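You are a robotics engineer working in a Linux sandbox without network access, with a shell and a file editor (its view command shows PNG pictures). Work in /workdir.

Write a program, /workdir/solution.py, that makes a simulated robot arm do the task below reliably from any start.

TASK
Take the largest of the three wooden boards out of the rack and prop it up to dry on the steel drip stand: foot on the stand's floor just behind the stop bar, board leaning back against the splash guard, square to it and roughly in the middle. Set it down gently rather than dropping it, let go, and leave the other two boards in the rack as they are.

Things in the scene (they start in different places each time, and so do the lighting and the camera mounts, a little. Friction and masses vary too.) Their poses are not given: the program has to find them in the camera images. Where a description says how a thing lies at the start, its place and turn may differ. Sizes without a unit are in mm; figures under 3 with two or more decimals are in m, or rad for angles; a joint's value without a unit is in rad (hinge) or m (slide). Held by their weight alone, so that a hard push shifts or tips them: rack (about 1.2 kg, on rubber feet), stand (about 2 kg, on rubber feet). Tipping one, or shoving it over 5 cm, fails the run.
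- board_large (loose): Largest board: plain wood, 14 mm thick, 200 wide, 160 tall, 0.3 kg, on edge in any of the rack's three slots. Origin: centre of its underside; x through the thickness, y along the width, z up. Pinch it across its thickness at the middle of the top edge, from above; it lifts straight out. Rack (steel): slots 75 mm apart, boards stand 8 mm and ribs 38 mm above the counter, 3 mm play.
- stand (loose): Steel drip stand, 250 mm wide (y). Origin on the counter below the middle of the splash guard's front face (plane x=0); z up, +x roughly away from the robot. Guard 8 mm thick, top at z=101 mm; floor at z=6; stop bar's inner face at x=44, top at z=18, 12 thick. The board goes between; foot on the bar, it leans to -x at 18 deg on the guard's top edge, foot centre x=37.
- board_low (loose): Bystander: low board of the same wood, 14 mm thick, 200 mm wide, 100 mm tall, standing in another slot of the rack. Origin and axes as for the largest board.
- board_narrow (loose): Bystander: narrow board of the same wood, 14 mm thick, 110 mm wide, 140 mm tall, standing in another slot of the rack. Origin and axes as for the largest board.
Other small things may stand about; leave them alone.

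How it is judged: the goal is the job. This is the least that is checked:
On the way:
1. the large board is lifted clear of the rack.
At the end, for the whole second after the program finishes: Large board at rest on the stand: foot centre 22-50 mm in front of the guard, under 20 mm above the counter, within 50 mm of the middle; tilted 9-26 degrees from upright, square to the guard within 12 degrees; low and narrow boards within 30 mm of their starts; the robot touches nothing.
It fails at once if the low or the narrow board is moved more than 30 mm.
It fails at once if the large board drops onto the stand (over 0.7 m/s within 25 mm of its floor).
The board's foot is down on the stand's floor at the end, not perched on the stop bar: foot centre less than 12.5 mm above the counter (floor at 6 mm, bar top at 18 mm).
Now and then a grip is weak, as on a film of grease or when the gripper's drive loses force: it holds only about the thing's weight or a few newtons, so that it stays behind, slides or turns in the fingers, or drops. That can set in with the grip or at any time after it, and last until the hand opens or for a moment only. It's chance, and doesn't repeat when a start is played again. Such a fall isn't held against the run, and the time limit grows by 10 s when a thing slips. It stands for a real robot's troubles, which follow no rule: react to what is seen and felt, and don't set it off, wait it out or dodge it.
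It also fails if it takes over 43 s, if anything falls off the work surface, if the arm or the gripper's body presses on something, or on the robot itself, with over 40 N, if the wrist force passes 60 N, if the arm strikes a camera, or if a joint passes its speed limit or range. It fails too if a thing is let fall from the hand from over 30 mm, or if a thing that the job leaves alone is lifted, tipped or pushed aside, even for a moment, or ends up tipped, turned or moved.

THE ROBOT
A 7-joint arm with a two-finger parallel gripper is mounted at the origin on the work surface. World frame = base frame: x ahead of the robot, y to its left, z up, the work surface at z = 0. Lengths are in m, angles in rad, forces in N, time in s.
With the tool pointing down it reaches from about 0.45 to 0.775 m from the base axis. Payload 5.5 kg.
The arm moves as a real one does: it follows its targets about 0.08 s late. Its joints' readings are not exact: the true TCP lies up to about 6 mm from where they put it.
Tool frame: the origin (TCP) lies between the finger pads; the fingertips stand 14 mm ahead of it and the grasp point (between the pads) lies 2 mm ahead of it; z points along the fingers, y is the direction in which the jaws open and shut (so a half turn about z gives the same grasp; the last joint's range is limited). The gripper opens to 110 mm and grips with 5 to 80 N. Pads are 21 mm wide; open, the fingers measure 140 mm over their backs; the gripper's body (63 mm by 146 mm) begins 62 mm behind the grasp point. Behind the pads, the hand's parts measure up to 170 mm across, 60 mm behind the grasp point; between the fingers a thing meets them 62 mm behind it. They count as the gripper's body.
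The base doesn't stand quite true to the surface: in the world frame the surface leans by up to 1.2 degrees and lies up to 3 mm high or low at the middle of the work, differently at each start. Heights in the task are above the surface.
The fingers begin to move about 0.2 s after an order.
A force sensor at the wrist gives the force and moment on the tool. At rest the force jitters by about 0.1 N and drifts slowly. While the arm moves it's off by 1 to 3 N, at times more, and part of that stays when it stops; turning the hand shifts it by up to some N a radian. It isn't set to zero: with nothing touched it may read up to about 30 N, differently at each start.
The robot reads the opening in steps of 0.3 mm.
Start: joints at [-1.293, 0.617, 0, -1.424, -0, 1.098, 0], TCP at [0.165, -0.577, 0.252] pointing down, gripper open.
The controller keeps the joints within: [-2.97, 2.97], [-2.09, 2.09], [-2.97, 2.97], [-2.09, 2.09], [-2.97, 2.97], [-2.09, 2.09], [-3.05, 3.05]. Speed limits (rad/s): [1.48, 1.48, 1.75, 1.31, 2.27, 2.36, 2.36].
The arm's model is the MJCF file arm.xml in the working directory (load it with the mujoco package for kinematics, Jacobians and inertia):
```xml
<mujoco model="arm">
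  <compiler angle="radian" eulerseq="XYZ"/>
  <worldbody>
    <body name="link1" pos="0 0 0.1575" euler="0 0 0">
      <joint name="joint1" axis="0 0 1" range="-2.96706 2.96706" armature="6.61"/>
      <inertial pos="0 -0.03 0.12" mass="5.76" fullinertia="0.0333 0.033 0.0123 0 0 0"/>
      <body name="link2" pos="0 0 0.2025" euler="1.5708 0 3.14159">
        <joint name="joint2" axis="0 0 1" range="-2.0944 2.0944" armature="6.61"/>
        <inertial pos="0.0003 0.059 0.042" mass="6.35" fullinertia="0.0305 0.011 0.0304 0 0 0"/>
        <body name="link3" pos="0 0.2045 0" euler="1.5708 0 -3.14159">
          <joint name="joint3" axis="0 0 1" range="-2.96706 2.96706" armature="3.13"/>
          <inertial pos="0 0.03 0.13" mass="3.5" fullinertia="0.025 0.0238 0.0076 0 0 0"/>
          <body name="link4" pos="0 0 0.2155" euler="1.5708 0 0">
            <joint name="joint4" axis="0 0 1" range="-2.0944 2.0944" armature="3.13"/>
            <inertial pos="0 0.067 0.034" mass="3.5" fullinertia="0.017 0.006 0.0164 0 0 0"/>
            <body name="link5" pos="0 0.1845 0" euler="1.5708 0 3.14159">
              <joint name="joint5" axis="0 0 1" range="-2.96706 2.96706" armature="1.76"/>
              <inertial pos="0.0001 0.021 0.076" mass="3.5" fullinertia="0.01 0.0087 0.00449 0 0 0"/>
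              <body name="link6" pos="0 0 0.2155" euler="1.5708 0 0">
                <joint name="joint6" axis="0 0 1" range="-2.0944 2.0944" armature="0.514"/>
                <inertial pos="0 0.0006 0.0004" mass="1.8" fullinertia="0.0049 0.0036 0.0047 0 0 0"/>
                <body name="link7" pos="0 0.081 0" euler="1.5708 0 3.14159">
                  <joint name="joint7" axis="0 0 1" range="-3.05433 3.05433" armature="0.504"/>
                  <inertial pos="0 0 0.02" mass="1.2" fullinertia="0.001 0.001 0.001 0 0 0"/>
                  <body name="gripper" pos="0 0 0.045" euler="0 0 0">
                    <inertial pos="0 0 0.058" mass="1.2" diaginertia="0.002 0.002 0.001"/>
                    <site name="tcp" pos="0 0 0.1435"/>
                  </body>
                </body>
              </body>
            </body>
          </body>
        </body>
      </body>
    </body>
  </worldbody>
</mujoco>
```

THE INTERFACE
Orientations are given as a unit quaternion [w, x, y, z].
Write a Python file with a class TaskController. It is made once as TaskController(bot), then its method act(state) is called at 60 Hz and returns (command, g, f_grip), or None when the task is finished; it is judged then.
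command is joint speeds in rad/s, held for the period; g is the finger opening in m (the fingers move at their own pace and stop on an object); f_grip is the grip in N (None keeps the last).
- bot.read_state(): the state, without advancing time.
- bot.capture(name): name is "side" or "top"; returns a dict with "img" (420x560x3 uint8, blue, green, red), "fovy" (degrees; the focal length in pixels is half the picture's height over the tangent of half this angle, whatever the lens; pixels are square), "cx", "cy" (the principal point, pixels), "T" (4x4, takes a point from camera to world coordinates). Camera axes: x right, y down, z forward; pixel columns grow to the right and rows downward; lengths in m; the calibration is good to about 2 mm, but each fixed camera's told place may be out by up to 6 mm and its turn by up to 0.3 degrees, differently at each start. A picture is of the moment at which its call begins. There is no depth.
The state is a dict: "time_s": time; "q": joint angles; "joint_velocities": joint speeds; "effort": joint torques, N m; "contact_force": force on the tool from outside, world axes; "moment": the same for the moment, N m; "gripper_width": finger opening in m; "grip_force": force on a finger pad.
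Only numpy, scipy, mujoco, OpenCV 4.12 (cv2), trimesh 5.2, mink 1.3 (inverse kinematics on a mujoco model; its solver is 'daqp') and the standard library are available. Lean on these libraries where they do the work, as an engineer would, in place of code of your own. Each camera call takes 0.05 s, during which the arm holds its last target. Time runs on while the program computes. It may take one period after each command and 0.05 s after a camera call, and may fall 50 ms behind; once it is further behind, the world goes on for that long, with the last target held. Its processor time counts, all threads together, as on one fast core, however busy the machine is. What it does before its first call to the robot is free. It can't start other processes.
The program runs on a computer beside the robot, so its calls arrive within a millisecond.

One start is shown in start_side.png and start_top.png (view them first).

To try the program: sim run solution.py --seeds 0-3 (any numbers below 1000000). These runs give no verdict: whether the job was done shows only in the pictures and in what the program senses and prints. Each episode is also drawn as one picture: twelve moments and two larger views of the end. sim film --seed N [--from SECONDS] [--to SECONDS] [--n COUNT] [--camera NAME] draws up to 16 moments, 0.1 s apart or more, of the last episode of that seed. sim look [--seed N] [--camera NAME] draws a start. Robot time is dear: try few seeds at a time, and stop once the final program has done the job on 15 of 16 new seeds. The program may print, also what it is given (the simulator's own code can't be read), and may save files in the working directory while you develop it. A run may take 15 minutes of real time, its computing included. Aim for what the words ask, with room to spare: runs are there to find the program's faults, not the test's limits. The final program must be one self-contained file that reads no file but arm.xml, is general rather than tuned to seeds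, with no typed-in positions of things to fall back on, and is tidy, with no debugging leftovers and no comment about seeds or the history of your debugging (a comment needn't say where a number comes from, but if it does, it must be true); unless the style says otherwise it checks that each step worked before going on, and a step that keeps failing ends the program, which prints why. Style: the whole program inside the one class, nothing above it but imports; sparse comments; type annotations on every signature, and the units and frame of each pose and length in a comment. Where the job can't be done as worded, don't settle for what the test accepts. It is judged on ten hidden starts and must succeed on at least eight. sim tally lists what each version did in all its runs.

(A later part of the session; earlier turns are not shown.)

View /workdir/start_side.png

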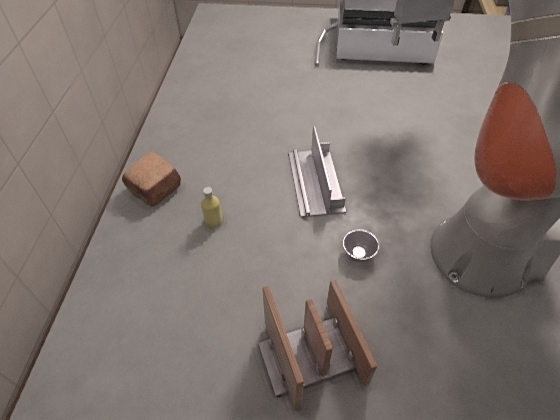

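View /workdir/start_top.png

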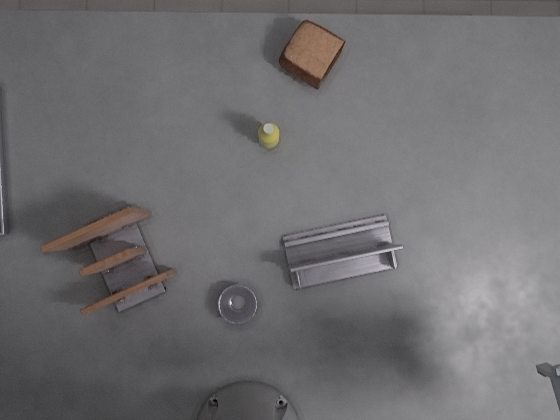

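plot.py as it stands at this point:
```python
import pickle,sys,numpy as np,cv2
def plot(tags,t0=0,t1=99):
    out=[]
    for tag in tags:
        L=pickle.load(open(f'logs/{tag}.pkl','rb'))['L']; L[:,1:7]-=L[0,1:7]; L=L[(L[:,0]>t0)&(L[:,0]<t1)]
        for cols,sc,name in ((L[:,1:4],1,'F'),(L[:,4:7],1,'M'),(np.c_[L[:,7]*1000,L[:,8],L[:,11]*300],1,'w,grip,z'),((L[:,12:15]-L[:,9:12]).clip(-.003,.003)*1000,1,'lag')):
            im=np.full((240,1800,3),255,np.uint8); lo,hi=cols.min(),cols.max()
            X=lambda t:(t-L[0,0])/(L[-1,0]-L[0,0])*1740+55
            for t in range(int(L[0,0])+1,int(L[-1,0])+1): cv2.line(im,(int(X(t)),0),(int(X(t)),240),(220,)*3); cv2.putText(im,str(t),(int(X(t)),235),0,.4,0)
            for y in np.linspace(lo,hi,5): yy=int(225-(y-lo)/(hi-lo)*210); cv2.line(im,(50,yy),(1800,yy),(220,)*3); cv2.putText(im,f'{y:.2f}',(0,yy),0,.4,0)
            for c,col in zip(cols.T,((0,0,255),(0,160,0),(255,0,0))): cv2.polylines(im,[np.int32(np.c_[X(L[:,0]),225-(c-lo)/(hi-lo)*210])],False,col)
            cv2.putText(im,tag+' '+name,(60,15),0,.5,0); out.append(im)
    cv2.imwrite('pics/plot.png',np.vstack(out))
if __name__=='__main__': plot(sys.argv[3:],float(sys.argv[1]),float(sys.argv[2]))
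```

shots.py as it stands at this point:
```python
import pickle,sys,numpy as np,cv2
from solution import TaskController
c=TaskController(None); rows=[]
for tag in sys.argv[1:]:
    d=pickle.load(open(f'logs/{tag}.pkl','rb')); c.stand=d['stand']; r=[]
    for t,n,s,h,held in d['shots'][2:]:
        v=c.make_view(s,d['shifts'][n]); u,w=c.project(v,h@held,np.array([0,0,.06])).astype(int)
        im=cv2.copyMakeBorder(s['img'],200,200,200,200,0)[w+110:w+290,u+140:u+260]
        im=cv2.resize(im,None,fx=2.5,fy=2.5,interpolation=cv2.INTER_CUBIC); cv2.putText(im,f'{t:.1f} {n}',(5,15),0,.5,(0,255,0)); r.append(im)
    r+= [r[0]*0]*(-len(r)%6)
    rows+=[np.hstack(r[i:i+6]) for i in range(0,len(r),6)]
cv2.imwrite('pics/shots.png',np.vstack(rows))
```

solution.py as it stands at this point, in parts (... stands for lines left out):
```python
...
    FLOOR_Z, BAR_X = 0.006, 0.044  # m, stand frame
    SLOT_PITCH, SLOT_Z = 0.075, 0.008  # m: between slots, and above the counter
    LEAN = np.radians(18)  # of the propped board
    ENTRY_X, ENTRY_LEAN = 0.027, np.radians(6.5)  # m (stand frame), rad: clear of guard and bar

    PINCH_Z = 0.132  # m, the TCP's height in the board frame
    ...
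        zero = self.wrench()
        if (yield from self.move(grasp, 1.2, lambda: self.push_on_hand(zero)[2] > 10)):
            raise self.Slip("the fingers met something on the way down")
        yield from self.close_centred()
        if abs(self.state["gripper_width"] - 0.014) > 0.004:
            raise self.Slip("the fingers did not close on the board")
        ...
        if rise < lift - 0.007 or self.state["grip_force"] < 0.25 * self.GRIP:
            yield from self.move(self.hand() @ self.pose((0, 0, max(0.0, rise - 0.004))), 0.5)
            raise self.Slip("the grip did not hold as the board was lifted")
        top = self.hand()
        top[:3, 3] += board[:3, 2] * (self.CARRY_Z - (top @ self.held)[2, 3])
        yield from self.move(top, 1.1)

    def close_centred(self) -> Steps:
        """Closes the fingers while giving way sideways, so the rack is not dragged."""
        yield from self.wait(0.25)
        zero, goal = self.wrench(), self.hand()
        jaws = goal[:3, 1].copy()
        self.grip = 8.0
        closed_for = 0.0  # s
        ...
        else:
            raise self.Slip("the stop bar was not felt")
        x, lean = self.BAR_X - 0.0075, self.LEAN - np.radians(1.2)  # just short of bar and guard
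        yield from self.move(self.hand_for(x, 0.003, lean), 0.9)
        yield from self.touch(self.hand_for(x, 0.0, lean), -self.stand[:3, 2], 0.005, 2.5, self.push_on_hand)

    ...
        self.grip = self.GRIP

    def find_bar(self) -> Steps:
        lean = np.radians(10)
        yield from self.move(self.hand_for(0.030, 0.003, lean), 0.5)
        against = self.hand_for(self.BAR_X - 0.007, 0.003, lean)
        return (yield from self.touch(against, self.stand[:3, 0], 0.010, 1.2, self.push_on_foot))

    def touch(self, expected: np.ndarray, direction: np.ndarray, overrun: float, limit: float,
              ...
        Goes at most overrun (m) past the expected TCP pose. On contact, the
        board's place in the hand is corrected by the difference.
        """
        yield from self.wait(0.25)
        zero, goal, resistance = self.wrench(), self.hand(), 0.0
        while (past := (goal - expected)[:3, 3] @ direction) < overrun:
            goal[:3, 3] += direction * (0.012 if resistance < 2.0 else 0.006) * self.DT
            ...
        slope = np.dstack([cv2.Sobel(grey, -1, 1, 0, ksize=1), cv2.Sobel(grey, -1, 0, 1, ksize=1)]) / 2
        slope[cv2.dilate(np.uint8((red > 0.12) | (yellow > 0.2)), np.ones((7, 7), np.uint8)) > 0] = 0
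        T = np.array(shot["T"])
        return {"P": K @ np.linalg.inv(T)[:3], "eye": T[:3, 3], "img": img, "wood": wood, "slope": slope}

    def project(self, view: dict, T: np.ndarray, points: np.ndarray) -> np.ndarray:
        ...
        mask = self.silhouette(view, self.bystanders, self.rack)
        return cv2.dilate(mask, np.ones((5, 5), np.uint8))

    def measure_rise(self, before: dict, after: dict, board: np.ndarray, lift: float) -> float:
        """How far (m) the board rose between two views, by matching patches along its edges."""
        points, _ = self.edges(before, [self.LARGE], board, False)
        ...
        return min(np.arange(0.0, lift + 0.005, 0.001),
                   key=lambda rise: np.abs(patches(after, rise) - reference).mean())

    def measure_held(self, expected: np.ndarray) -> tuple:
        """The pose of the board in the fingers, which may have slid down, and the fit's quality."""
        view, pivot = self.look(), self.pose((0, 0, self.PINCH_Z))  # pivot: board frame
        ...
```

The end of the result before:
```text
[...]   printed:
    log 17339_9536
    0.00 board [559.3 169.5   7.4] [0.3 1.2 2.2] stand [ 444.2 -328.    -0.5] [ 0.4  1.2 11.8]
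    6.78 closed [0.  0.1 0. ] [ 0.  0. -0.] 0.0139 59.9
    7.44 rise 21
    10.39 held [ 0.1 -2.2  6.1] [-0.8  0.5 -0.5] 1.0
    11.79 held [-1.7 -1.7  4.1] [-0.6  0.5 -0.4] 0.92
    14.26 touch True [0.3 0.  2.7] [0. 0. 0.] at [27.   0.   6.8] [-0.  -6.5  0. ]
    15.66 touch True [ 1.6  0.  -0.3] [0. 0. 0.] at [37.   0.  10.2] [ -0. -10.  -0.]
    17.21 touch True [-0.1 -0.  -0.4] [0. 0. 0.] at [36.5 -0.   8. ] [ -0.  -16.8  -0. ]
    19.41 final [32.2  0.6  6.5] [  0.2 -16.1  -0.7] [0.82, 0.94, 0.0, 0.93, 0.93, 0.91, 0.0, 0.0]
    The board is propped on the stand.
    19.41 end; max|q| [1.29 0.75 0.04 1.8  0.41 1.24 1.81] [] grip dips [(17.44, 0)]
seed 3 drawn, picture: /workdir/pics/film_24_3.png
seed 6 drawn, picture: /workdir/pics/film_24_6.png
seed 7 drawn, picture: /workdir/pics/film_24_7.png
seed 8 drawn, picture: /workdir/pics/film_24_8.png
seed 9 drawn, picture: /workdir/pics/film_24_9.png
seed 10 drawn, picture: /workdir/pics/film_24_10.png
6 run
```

```bash
cd /workdir; python plot.py 4 16 17311_8308 17337_9496;  python shots.py 17311_8307 17311_8308 17337_9496; python -c "
import cv2
i=cv2.imread('pics/shots.png'); cv2.imwrite('pics/shots.png',cv2.vconcat([i[:450],i[1350:1800],i[2250:2700]]))"
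```

View /workdir/pics/plot.png

View /workdir/pics/shots.png

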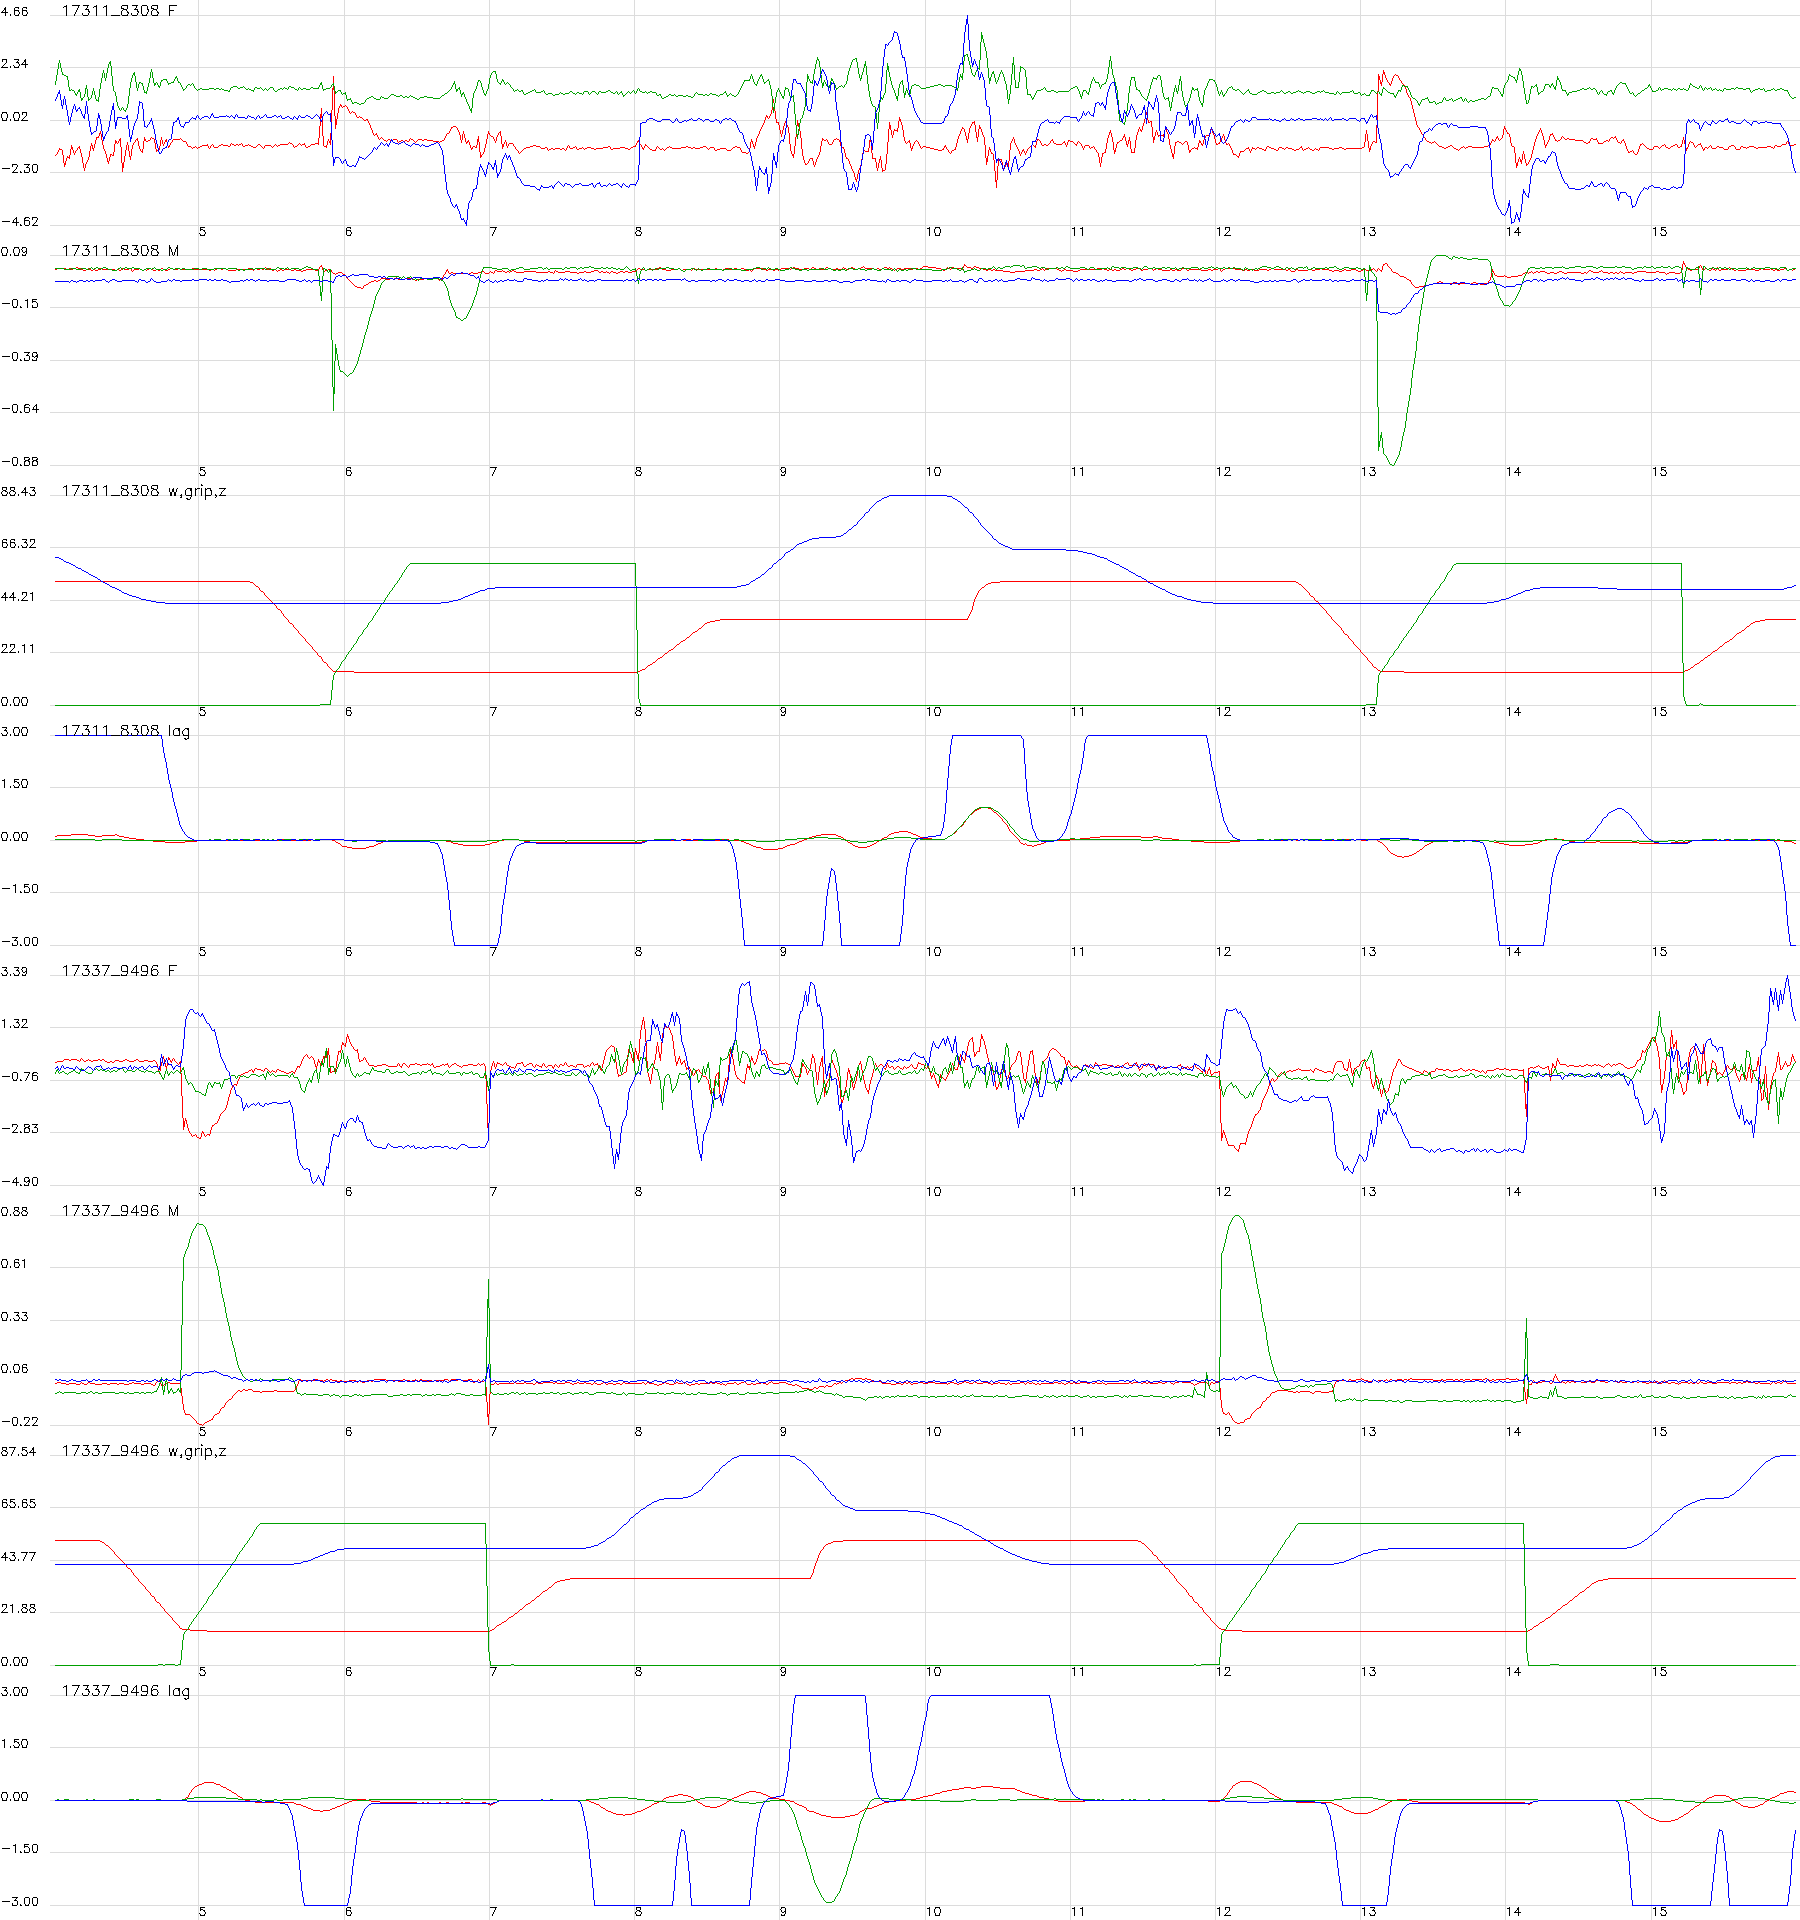

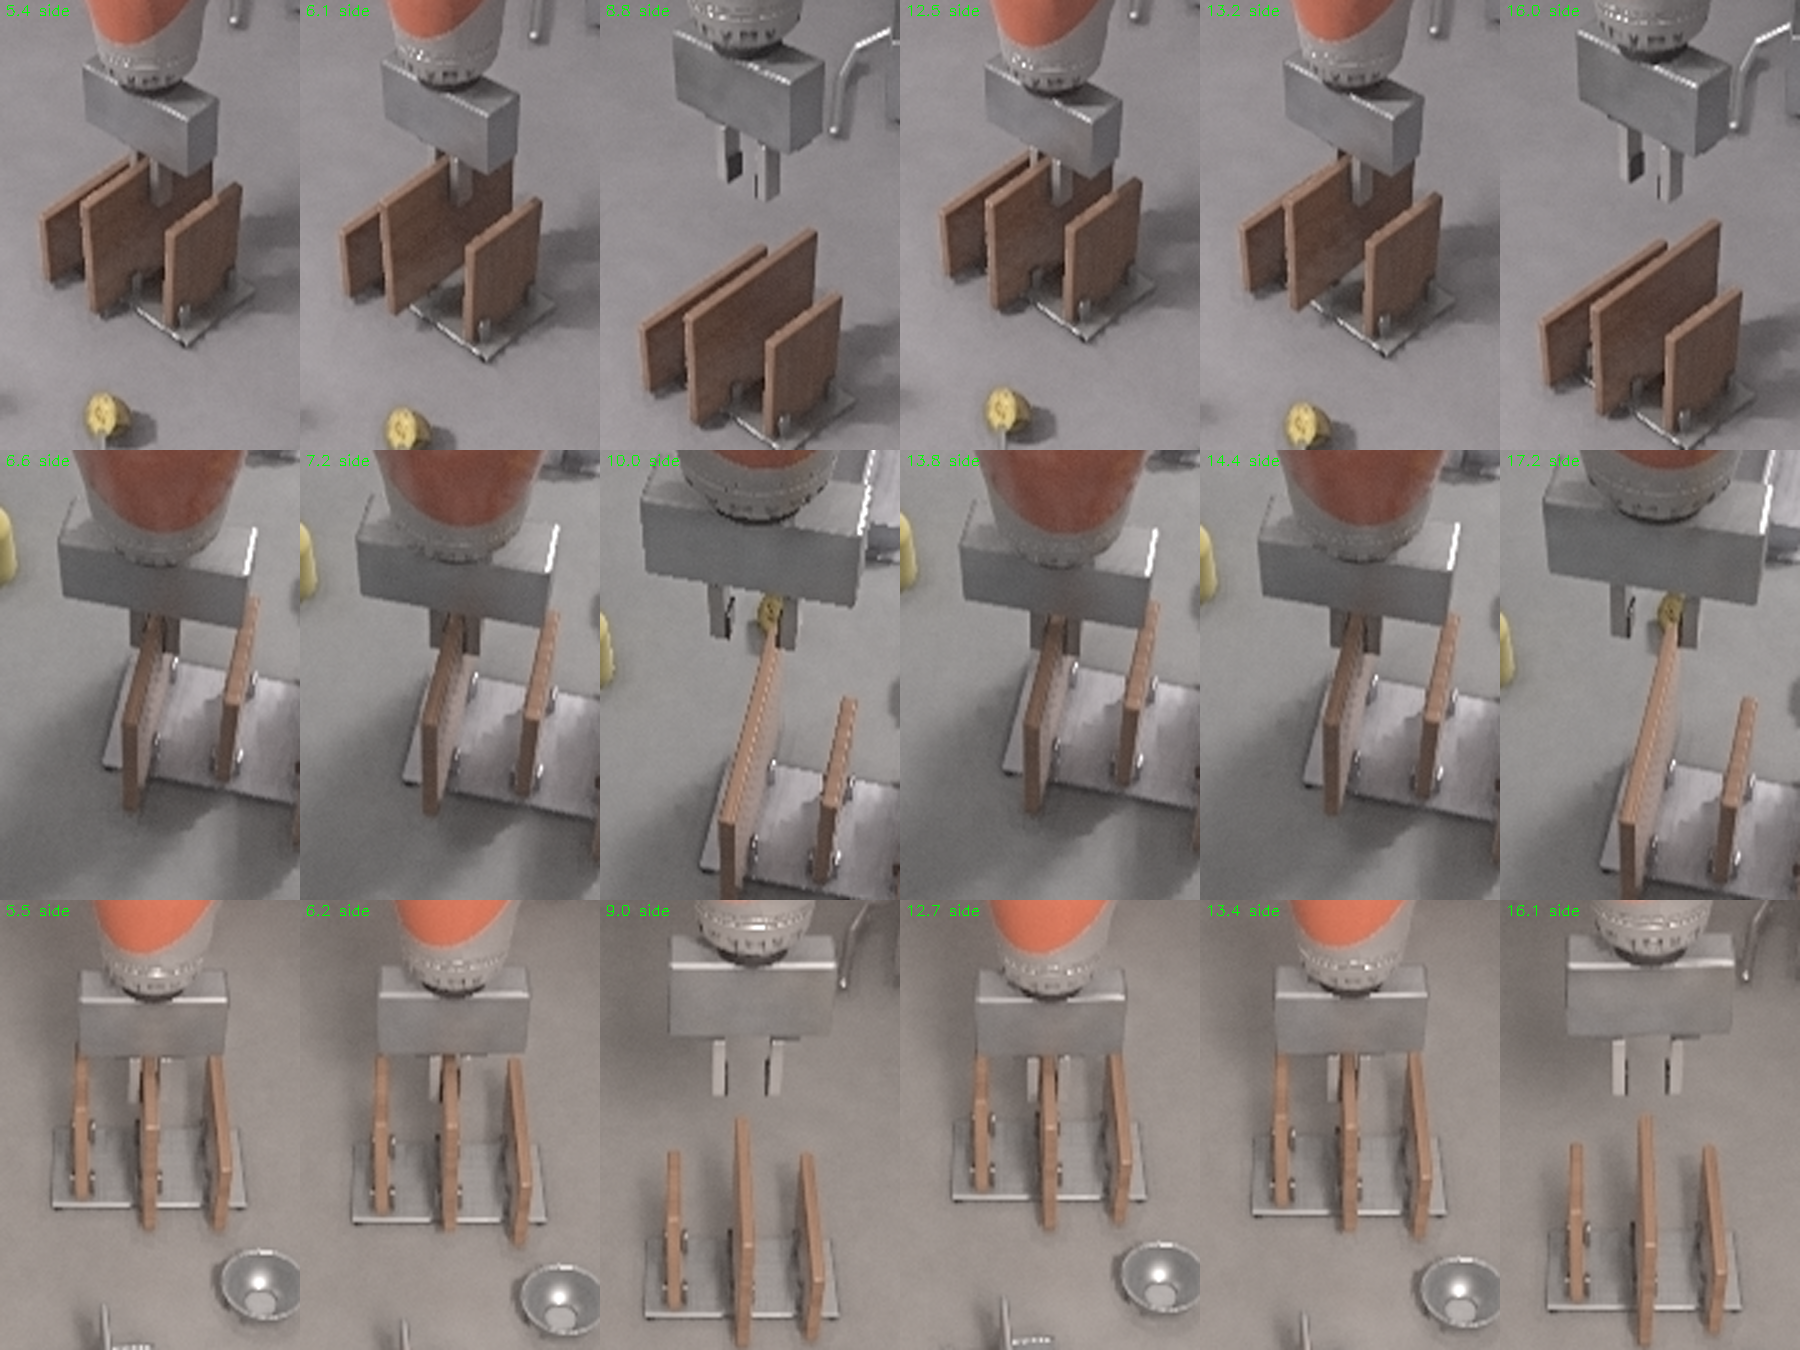

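```bash
cd /workdir; cat > e6.py <<'E'
exec(open('ed2.py').read())
between("    def measure_rise(","    def measure_held(","")
rep('"img": img, ','')
between("        yield from self.close_centred()","        top = self.hand()",'''        yield from self.wait(0.25)
        empty = self.wrench()
        yield from self.close_centred(empty)
        if abs(self.state["gripper_width"] - 0.014) > 0.004:
            raise self.Slip("the fingers did not close on the board")
        self.held, self.holding = np.linalg.inv(self.pinch), True

        # Check that the hand bears the board while its foot is still between the ribs.
        start = self.hand()
        yield from self.move(start @ self.pose((0, 0, -0.012)), 0.45)
        yield from self.wait(0.2)
        if -self.push_on_hand(empty)[2] < 1.3 or self.state["grip_force"] < 0.25 * self.GRIP:
            yield from self.touch(start, start[:3, 2], 0.0, 2.0, self.push_on_hand)
            raise self.Slip("the grip did not hold as the board was lifted")
''')
rep('''    def close_centred(self) -> Steps:''','''    def close_centred(self, zero: np.ndarray) -> Steps:''')
rep('''        yield from self.wait(0.25)
        zero, goal = self.wrench(), self.hand()
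        jaws''','''        goal = self.hand()
        jaws''')
rep("yield from self.move(top, 1.1)","yield from self.move(top, 1.2)")
rep("np.radians(6.5)","np.radians(5.5)")
between("        lean = np.radians(10)","        return (yield from self.touch(against",'''        yield from self.move(self.hand_for(self.ENTRY_X, 0.003, self.ENTRY_LEAN), 0.25)
        against = self.hand_for(self.BAR_X - 0.007, 0.003, self.ENTRY_LEAN)
''')
rep("self.hand_for(x, 0.003, lean), 0.9","self.hand_for(x, 0.003, lean), 1.1")
open('solution.py','w').write(s)
w=open('wrap.txt').read()
w=w[:w.index("    def measure_rise")].replace("def close_centred(self)","def close_centred(self,z)").replace("super().close_centred()","super().close_centred(z)").replace('self.P("closed"','self.z0=z; self.P("closed"').replace("l[22]==60 and","self.grip and l[22]==60 and l[7]<.0145 and l[0]<self.trel and")
w+='''    def let_go(self):
        self.trel=self.state["time_s"]; return (yield from super().let_go())
    trel=99
    def move(self,g,t,*a):
        if t==1.2 and self.holding and not a: self.P("weight",self.push_on_hand(self.z0).round(2))
        return (yield from super().move(g,t,*a))
'''
open('wrap.txt','w').write(w)
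E
python e6.py; cat solution.py wrap.txt > dev.py; sim run dev.py --seeds 7,8,9,11,12,13
```

```text
seed 7: ran (20.0 s, 1.03 s of it while the program computed)
  peaks (forces smoothed over 0.04 s; joint_speed as a share of its limit): {'wrist_N': 12.32, 'joint_speed': 0.71}
  printed:
    log 17446_13803
    0.00 board [ 518.  -285.7    2.3] [  1.1   0.7 -36.5] stand [512.9 155.   -0.1] [ 1.3  0.2 11.4]
    5.74 closed [ 0.   1.9 -0. ] [0. 0. 0.] 0.0139 59.3
    6.39 weight [-0.06  0.14 -3.65]
    9.22 held [-2.3 -0.6  1.8] [-0.1  0.7 -0.8] 0.71
    10.62 held [ 3.9  0.8 -0.5] [ 0.3 -0.5  0.2] 0.92
    12.86 touch True [-0.1 -0.  -1.4] [0. 0. 0.] at [27.  -0.   6.7] [ 0.  -5.5 -0. ]
    14.61 touch True [-2.5 -0.   0.2] [0. 0. 0.] at [37.  -0.   9.7] [-0.  -5.5  0. ]
    16.39 touch True [-0.  0. -0.] [0. 0. 0.] at [36.5  0.   8. ] [  0.  -16.8   0. ]
    18.59 final [38.2 -0.3  8.3] [  0.1 -19.1  -0.9] [0.69, 0.96, 0.0, 0.96, 0.42, 0.92, 0.0, 0.0]
    The board is propped on the stand.
    18.59 end; max|q| [1.29 0.77 0.09 1.99 0.05 1.24 1.51] [] grip dips []
seed 8: stopped at 53.00 s: out of time (53.0 s, 1.13 s of it while the program computed)
  peaks (forces smoothed over 0.04 s; joint_speed as a share of its limit): {'wrist_N': 15.34, 'joint_speed': 0.74}
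  printed:
    log 17446_13806
    0.00 board [529.1 180.9  10.9] [ 0.   0.4 -3.4] stand [ 460.7 -291.3    1.2] [ 0.   0.4 -4.4]
    6.80 closed [0.  1.1 0. ] [ 0.  0. -0.] 0.0139 59.5
    7.45 weight [-0.15 -0.06 -3.18]
    10.42 held [ 2.7 -0.3  3.5] [-0.1 -0.8  0.9] 0.77
    11.82 held [-4.  -0.2  0.4] [-0.  -0.   0.1] 0.9
    13.82 touch True [-0.3 -0.  -2.9] [0. 0. 0.] at [27.  -0.   6.7] [-0.  -5.5  0. ]
    15.38 touch True [-0.3  0.   0. ] [0. 0. 0.] at [37.   0.   9.7] [ 0.  -5.5 -0. ]
    17.20 touch True [0.1 0.  0.4] [0. 0. 0.] at [36.5 -0.   8. ] [ -0.  -16.8  -0. ]
    19.40 final [26.   1.4  5. ] [  0.4 -13.   -2.4] [0.81, 0.61, 0.0, 0.59, 0.56, 0.46, 0.0, 0.0]
    23.38 closed [-0.   7.8  0. ] [-0.  0. -0.] 0.0139 59.1
    24.03 weight [ 0.02 -0.07 -2.67]
    25.98 held [ 2.2 -0.4  5.3] [-0.1 -0.7  1. ] 0.9
    27.38 held [-3.8 -0.2  0.4] [-0.  -0.   0.1] 0.85
    29.63 touch True [0.  0.  0.1] [0. 0. 0.] at [27.   0.   6.7] [-0.  -5.5  0. ]
    31.07 touch True [ 1.2  0.  -0.1] [0. 0. 0.] at [37.   0.   9.7] [ 0.  -5.5 -0. ]
    32.87 touch True [0.  0.  0.2] [0. 0. 0.] at [36.5 -0.   8. ] [ -0.  -16.8  -0. ]
    35.07 final [25.4  0.3  4.9] [  0.4 -13.3  -2.3] [0.59, 0.0, 0.58, 0.53, 0.44, 0.0, 0.0]
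    39.15 closed [0.  5.7 0. ] [-0.  0. -0.] 0.0141 11.6
    40.23 touch True [ -0.    0.  -11.9] [0. 0. 0.] at [31.   0.   6.3] [  0.4 -13.3  -2.3]
    Trying again: the grip did not hold as the board was lifted
    42.43 final [21.7  0.7  3.8] [  0.4 -11.9  -2.4] [0.67, 0.0, 0.6, 0.59, 0.39, 0.0, 0.0]
    46.35 closed [-0.  7.  0.] [-0.  0. -0.] 0.0139 59.1
    47.00 weight [-0.01  0.11 -3.05]
    48.95 held [ 2.5 -0.5  7.4] [-0.1 -0.8  1. ] 0.95
    50.35 held [-3.7 -0.2  0.4] [-0.  -0.1  0.1] 0.87
    52.70 touch True [0.1 0.  1.3] [0. 0. 0.] at [27.   0.   6.7] [-0.  -5.5  0. ]
seed 9: ran (19.19 s, 0.57 s of it while the program computed)
  peaks (forces smoothed over 0.04 s; joint_speed as a share of its limit): {'wrist_N': 14.59, 'joint_speed': 0.69}
  printed:
    log 17446_13807
    0.00 board [ 520.3 -184.5    7.8] [0.1 1.  9.5] stand [499.1 205.4  -2.8] [ 0.2  1.  14.4]
    5.41 closed [ 0.  -2.4 -0. ] [-0.  0. -0.] 0.0139 59.0
    6.06 weight [-0.19  0.23 -3.2 ]
    8.79 held [ 1.5 -1.2  2.9] [-0.3  0.7 -0.1] 0.59
    10.19 held [-1.2 -0.4  0. ] [-0.1  0.3  0.1] 0.53
    12.46 touch True [ 0.  -0.   0.2] [0. 0. 0.] at [27.  -0.   6.7] [ 0.  -5.5 -0. ]
    13.81 touch True [ 2.3  0.  -0.2] [0. 0. 0.] at [37.  -0.   9.7] [-0.  -5.5  0. ]
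    15.56 touch True [-0.1  0.  -0.4] [0. 0. 0.] at [36.5  0.   8. ] [  0.  -16.8   0. ]
    17.76 final [36.6  0.5  7.6] [  0.3 -17.7  -1.6] [0.85, 0.51, 0.0, 0.46, 0.46, 0.41, 0.0, 0.0]
    The board is propped on the stand.
    17.76 end; max|q| [1.29 0.69 0.02 1.96 0.1  1.2  1.82] [] grip dips []
seed 11: ran (21.28 s, 0.63 s of it while the program computed)
  peaks (forces smoothed over 0.04 s; joint_speed as a share of its limit): {'wrist_N': 11.41, 'joint_speed': 0.75}
  printed:
    log 17446_13809
    0.00 board [442.4 237.    3.7] [ -0.5  -1.2 -39.6] stand [ 487.5 -255.     0.5] [ -0.8  -1.  -12.3]
    6.75 closed [-0.  -0.3 -0. ] [-0. -0. -0.] 0.0139 59.9
    7.40 weight [-0.03  0.12 -3.55]
    10.52 held [-0.3 -0.3  1.6] [-0.1 -0.1  0.3] 0.97
    11.92 held [-2.   0.8 -3.5] [ 0.3  0.1 -0. ] 0.89
    14.45 touch True [-0.1  0.  -0.6] [0. 0. 0.] at [27.   0.   6.7] [-0.  -5.5  0. ]
    15.83 touch True [ 1.9  0.  -0.2] [0. 0. 0.] at [37.   0.   9.7] [ 0.  -5.5 -0. ]
    17.68 touch True [ 0.1 -0.   0.5] [0. 0. 0.] at [36.5 -0.   8. ] [ -0.  -16.8  -0. ]
    19.88 final [33.6 -1.4  7.1] [  0.1 -16.6  -0.3] [0.84, 0.91, 0.0, 0.89, 0.79, 0.91, 0.0, 0.0]
    The board is propped on the stand.
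    19.88 end; max|q| [1.29 0.66 0.06 1.96 0.23 1.11 2.09] [] grip dips [(8.1, 37)]
seed 12: ran (20.68 s, 0.62 s of it while the program computed)
  peaks (forces smoothed over 0.04 s; joint_speed as a share of its limit): {'wrist_N': 8.82, 'joint_speed': 0.72}
  printed:
    log 17472_14423
    0.00 board [ 484.3 -175.2    3.2] [ -0.5  -1.2 -16.2] stand [587.  378.    1.1] [ -0.5  -1.2 -13.3]
    5.53 closed [ 0.  -0.3  0. ] [-0.  0.  0.] 0.0139 59.8
    6.18 weight [ 0.66 -0.01 -3.46]
    9.20 held [ 0.3 -1.6  0.5] [-0.3 -0.4  0.1] 1.0
    10.60 held [-1.1 -2.1  2.2] [-0.4 -0.4  0.2] 0.98
    13.57 touch True [ 0.8 -0.   8.8] [0. 0. 0.] at [27.  -0.   6.7] [ 0.  -5.5 -0. ]
    15.25 touch True [-1.7  0.   0.2] [0. 0. 0.] at [37.  -0.   9.7] [-0.  -5.5  0. ]
    17.07 touch True [ 0.1 -0.   0.5] [0. 0. 0.] at [36.5  0.   8. ] [  0.  -16.8   0. ]
    19.27 final [36.8 -4.4  8.1] [ -0.2 -18.4   0.9] [0.84, 0.81, 0.0, 0.74, 0.12, 0.84, 0.0, 0.0]
    The board is propped on the stand.
    19.27 end; max|q| [1.29 0.97 0.1  1.81 0.36 1.31 1.63] [] grip dips []
seed 13: ran (18.94 s, 0.53 s of it while the program computed)
  peaks (forces smoothed over 0.04 s; joint_speed as a share of its limit): {'wrist_N': 15.64, 'joint_speed': 0.71}
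  printed:
    log 17472_14426
    0.00 board [ 435.7 -157.    12. ] [0.3 0.4 0.2] stand [575.5 165.7   1.1] [  0.2   0.5 -17.1]
    5.78 closed [-0.  0.  0.] [ 0. -0. -0.] 0.0139 60.0
    6.42 weight [ 0.14  0.2  -3.  ]
    8.99 held [-1.8 -3.2  4.4] [-1.  -0.3  0.4] 0.83
    10.39 held [-3.1 -1.8  4.6] [-0.5  0.1  0.1] 1.0
    12.38 touch True [-0.3  0.  -3.1] [0. 0. 0.] at [27.  -0.   6.7] [ 0.  -5.5 -0. ]
    13.54 touch True [ 4.4 -0.  -0.4] [0. 0. 0.] at [37.  -0.   9.7] [-0.  -5.5  0. ]
    15.34 touch True [ 0.1 -0.   0.2] [0. 0. 0.] at [36.5  0.   8. ] [  0.  -16.8   0. ]
    17.54 final [34.6 -4.3  7.6] [ -0.  -17.2   0.2] [0.9, 0.96, 0.0, 0.96, 0.84, 0.92, 0.0, 0.0]
    The board is propped on the stand.
    17.54 end; max|q| [1.29 0.76 0.09 1.92 0.32 1.16 1.92] [] grip dips []
seed 7 drawn, picture: /workdir/pics/film_30_7.png
seed 8 drawn, picture: /workdir/pics/film_30_8.png
seed 9 drawn, picture: /workdir/pics/film_30_9.png
seed 11 drawn, picture: /workdir/pics/film_30_11.png
seed 12 drawn, picture: /workdir/pics/film_30_12.png
seed 13 drawn, picture: /workdir/pics/film_30_13.png
6 run
```

View /workdir/pics/film_30_8.png

```bash
cd /workdir; python plot.py 5 21 17446_13809 17472_14423;  python shots.py 17446_13807 17446_13809 17472_14423 17446_13803; sim film --seed 8 --from 17 --to 20 --n 4
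```

View /workdir/pics/plot.png

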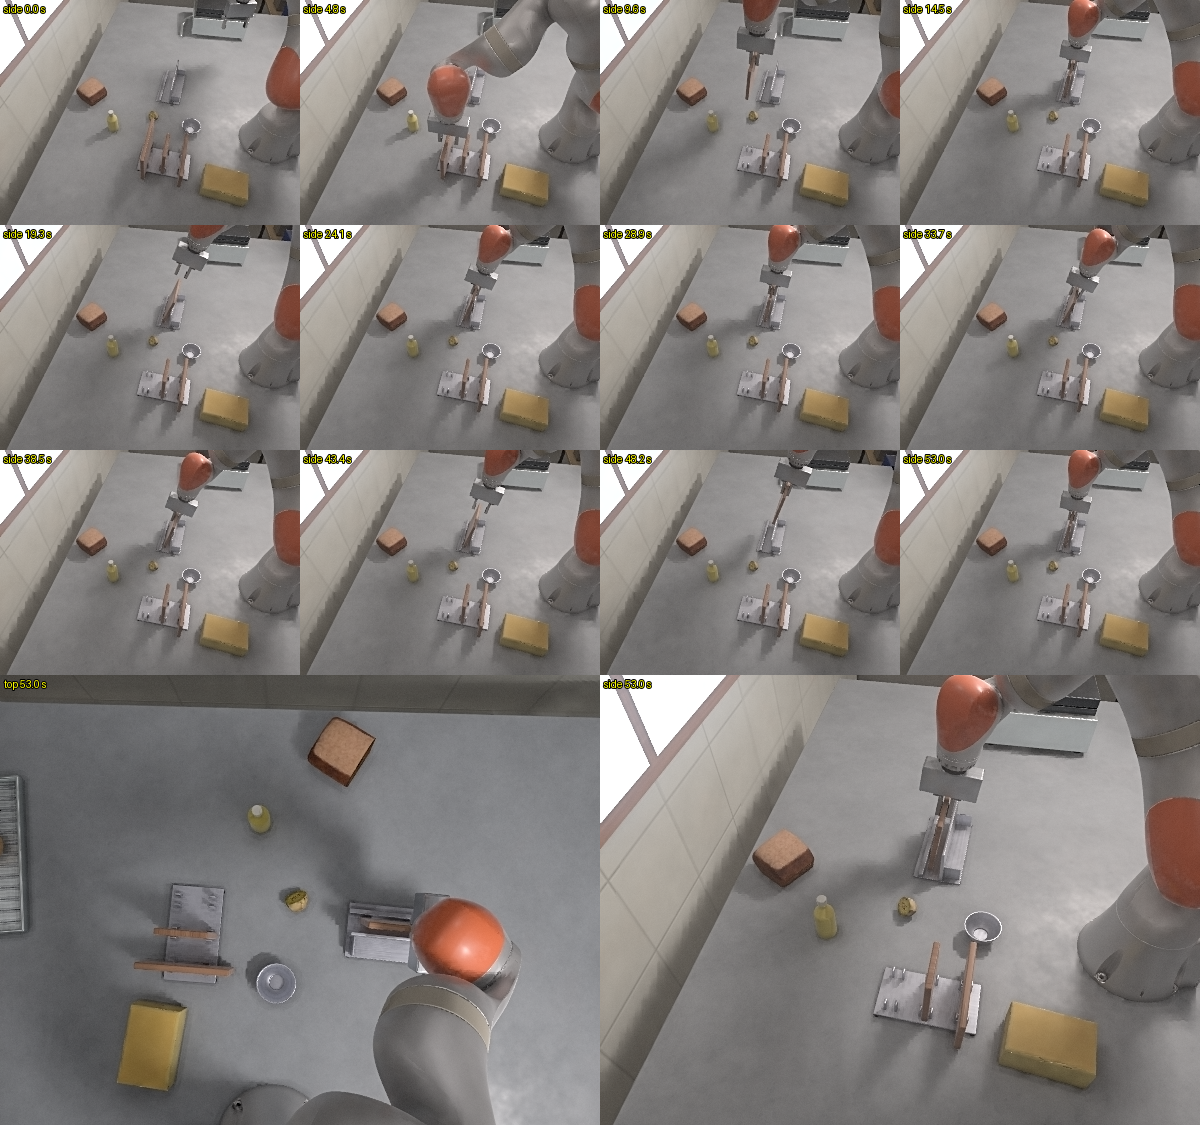

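```text
picture: /workdir/pics/part_0_8.png
```

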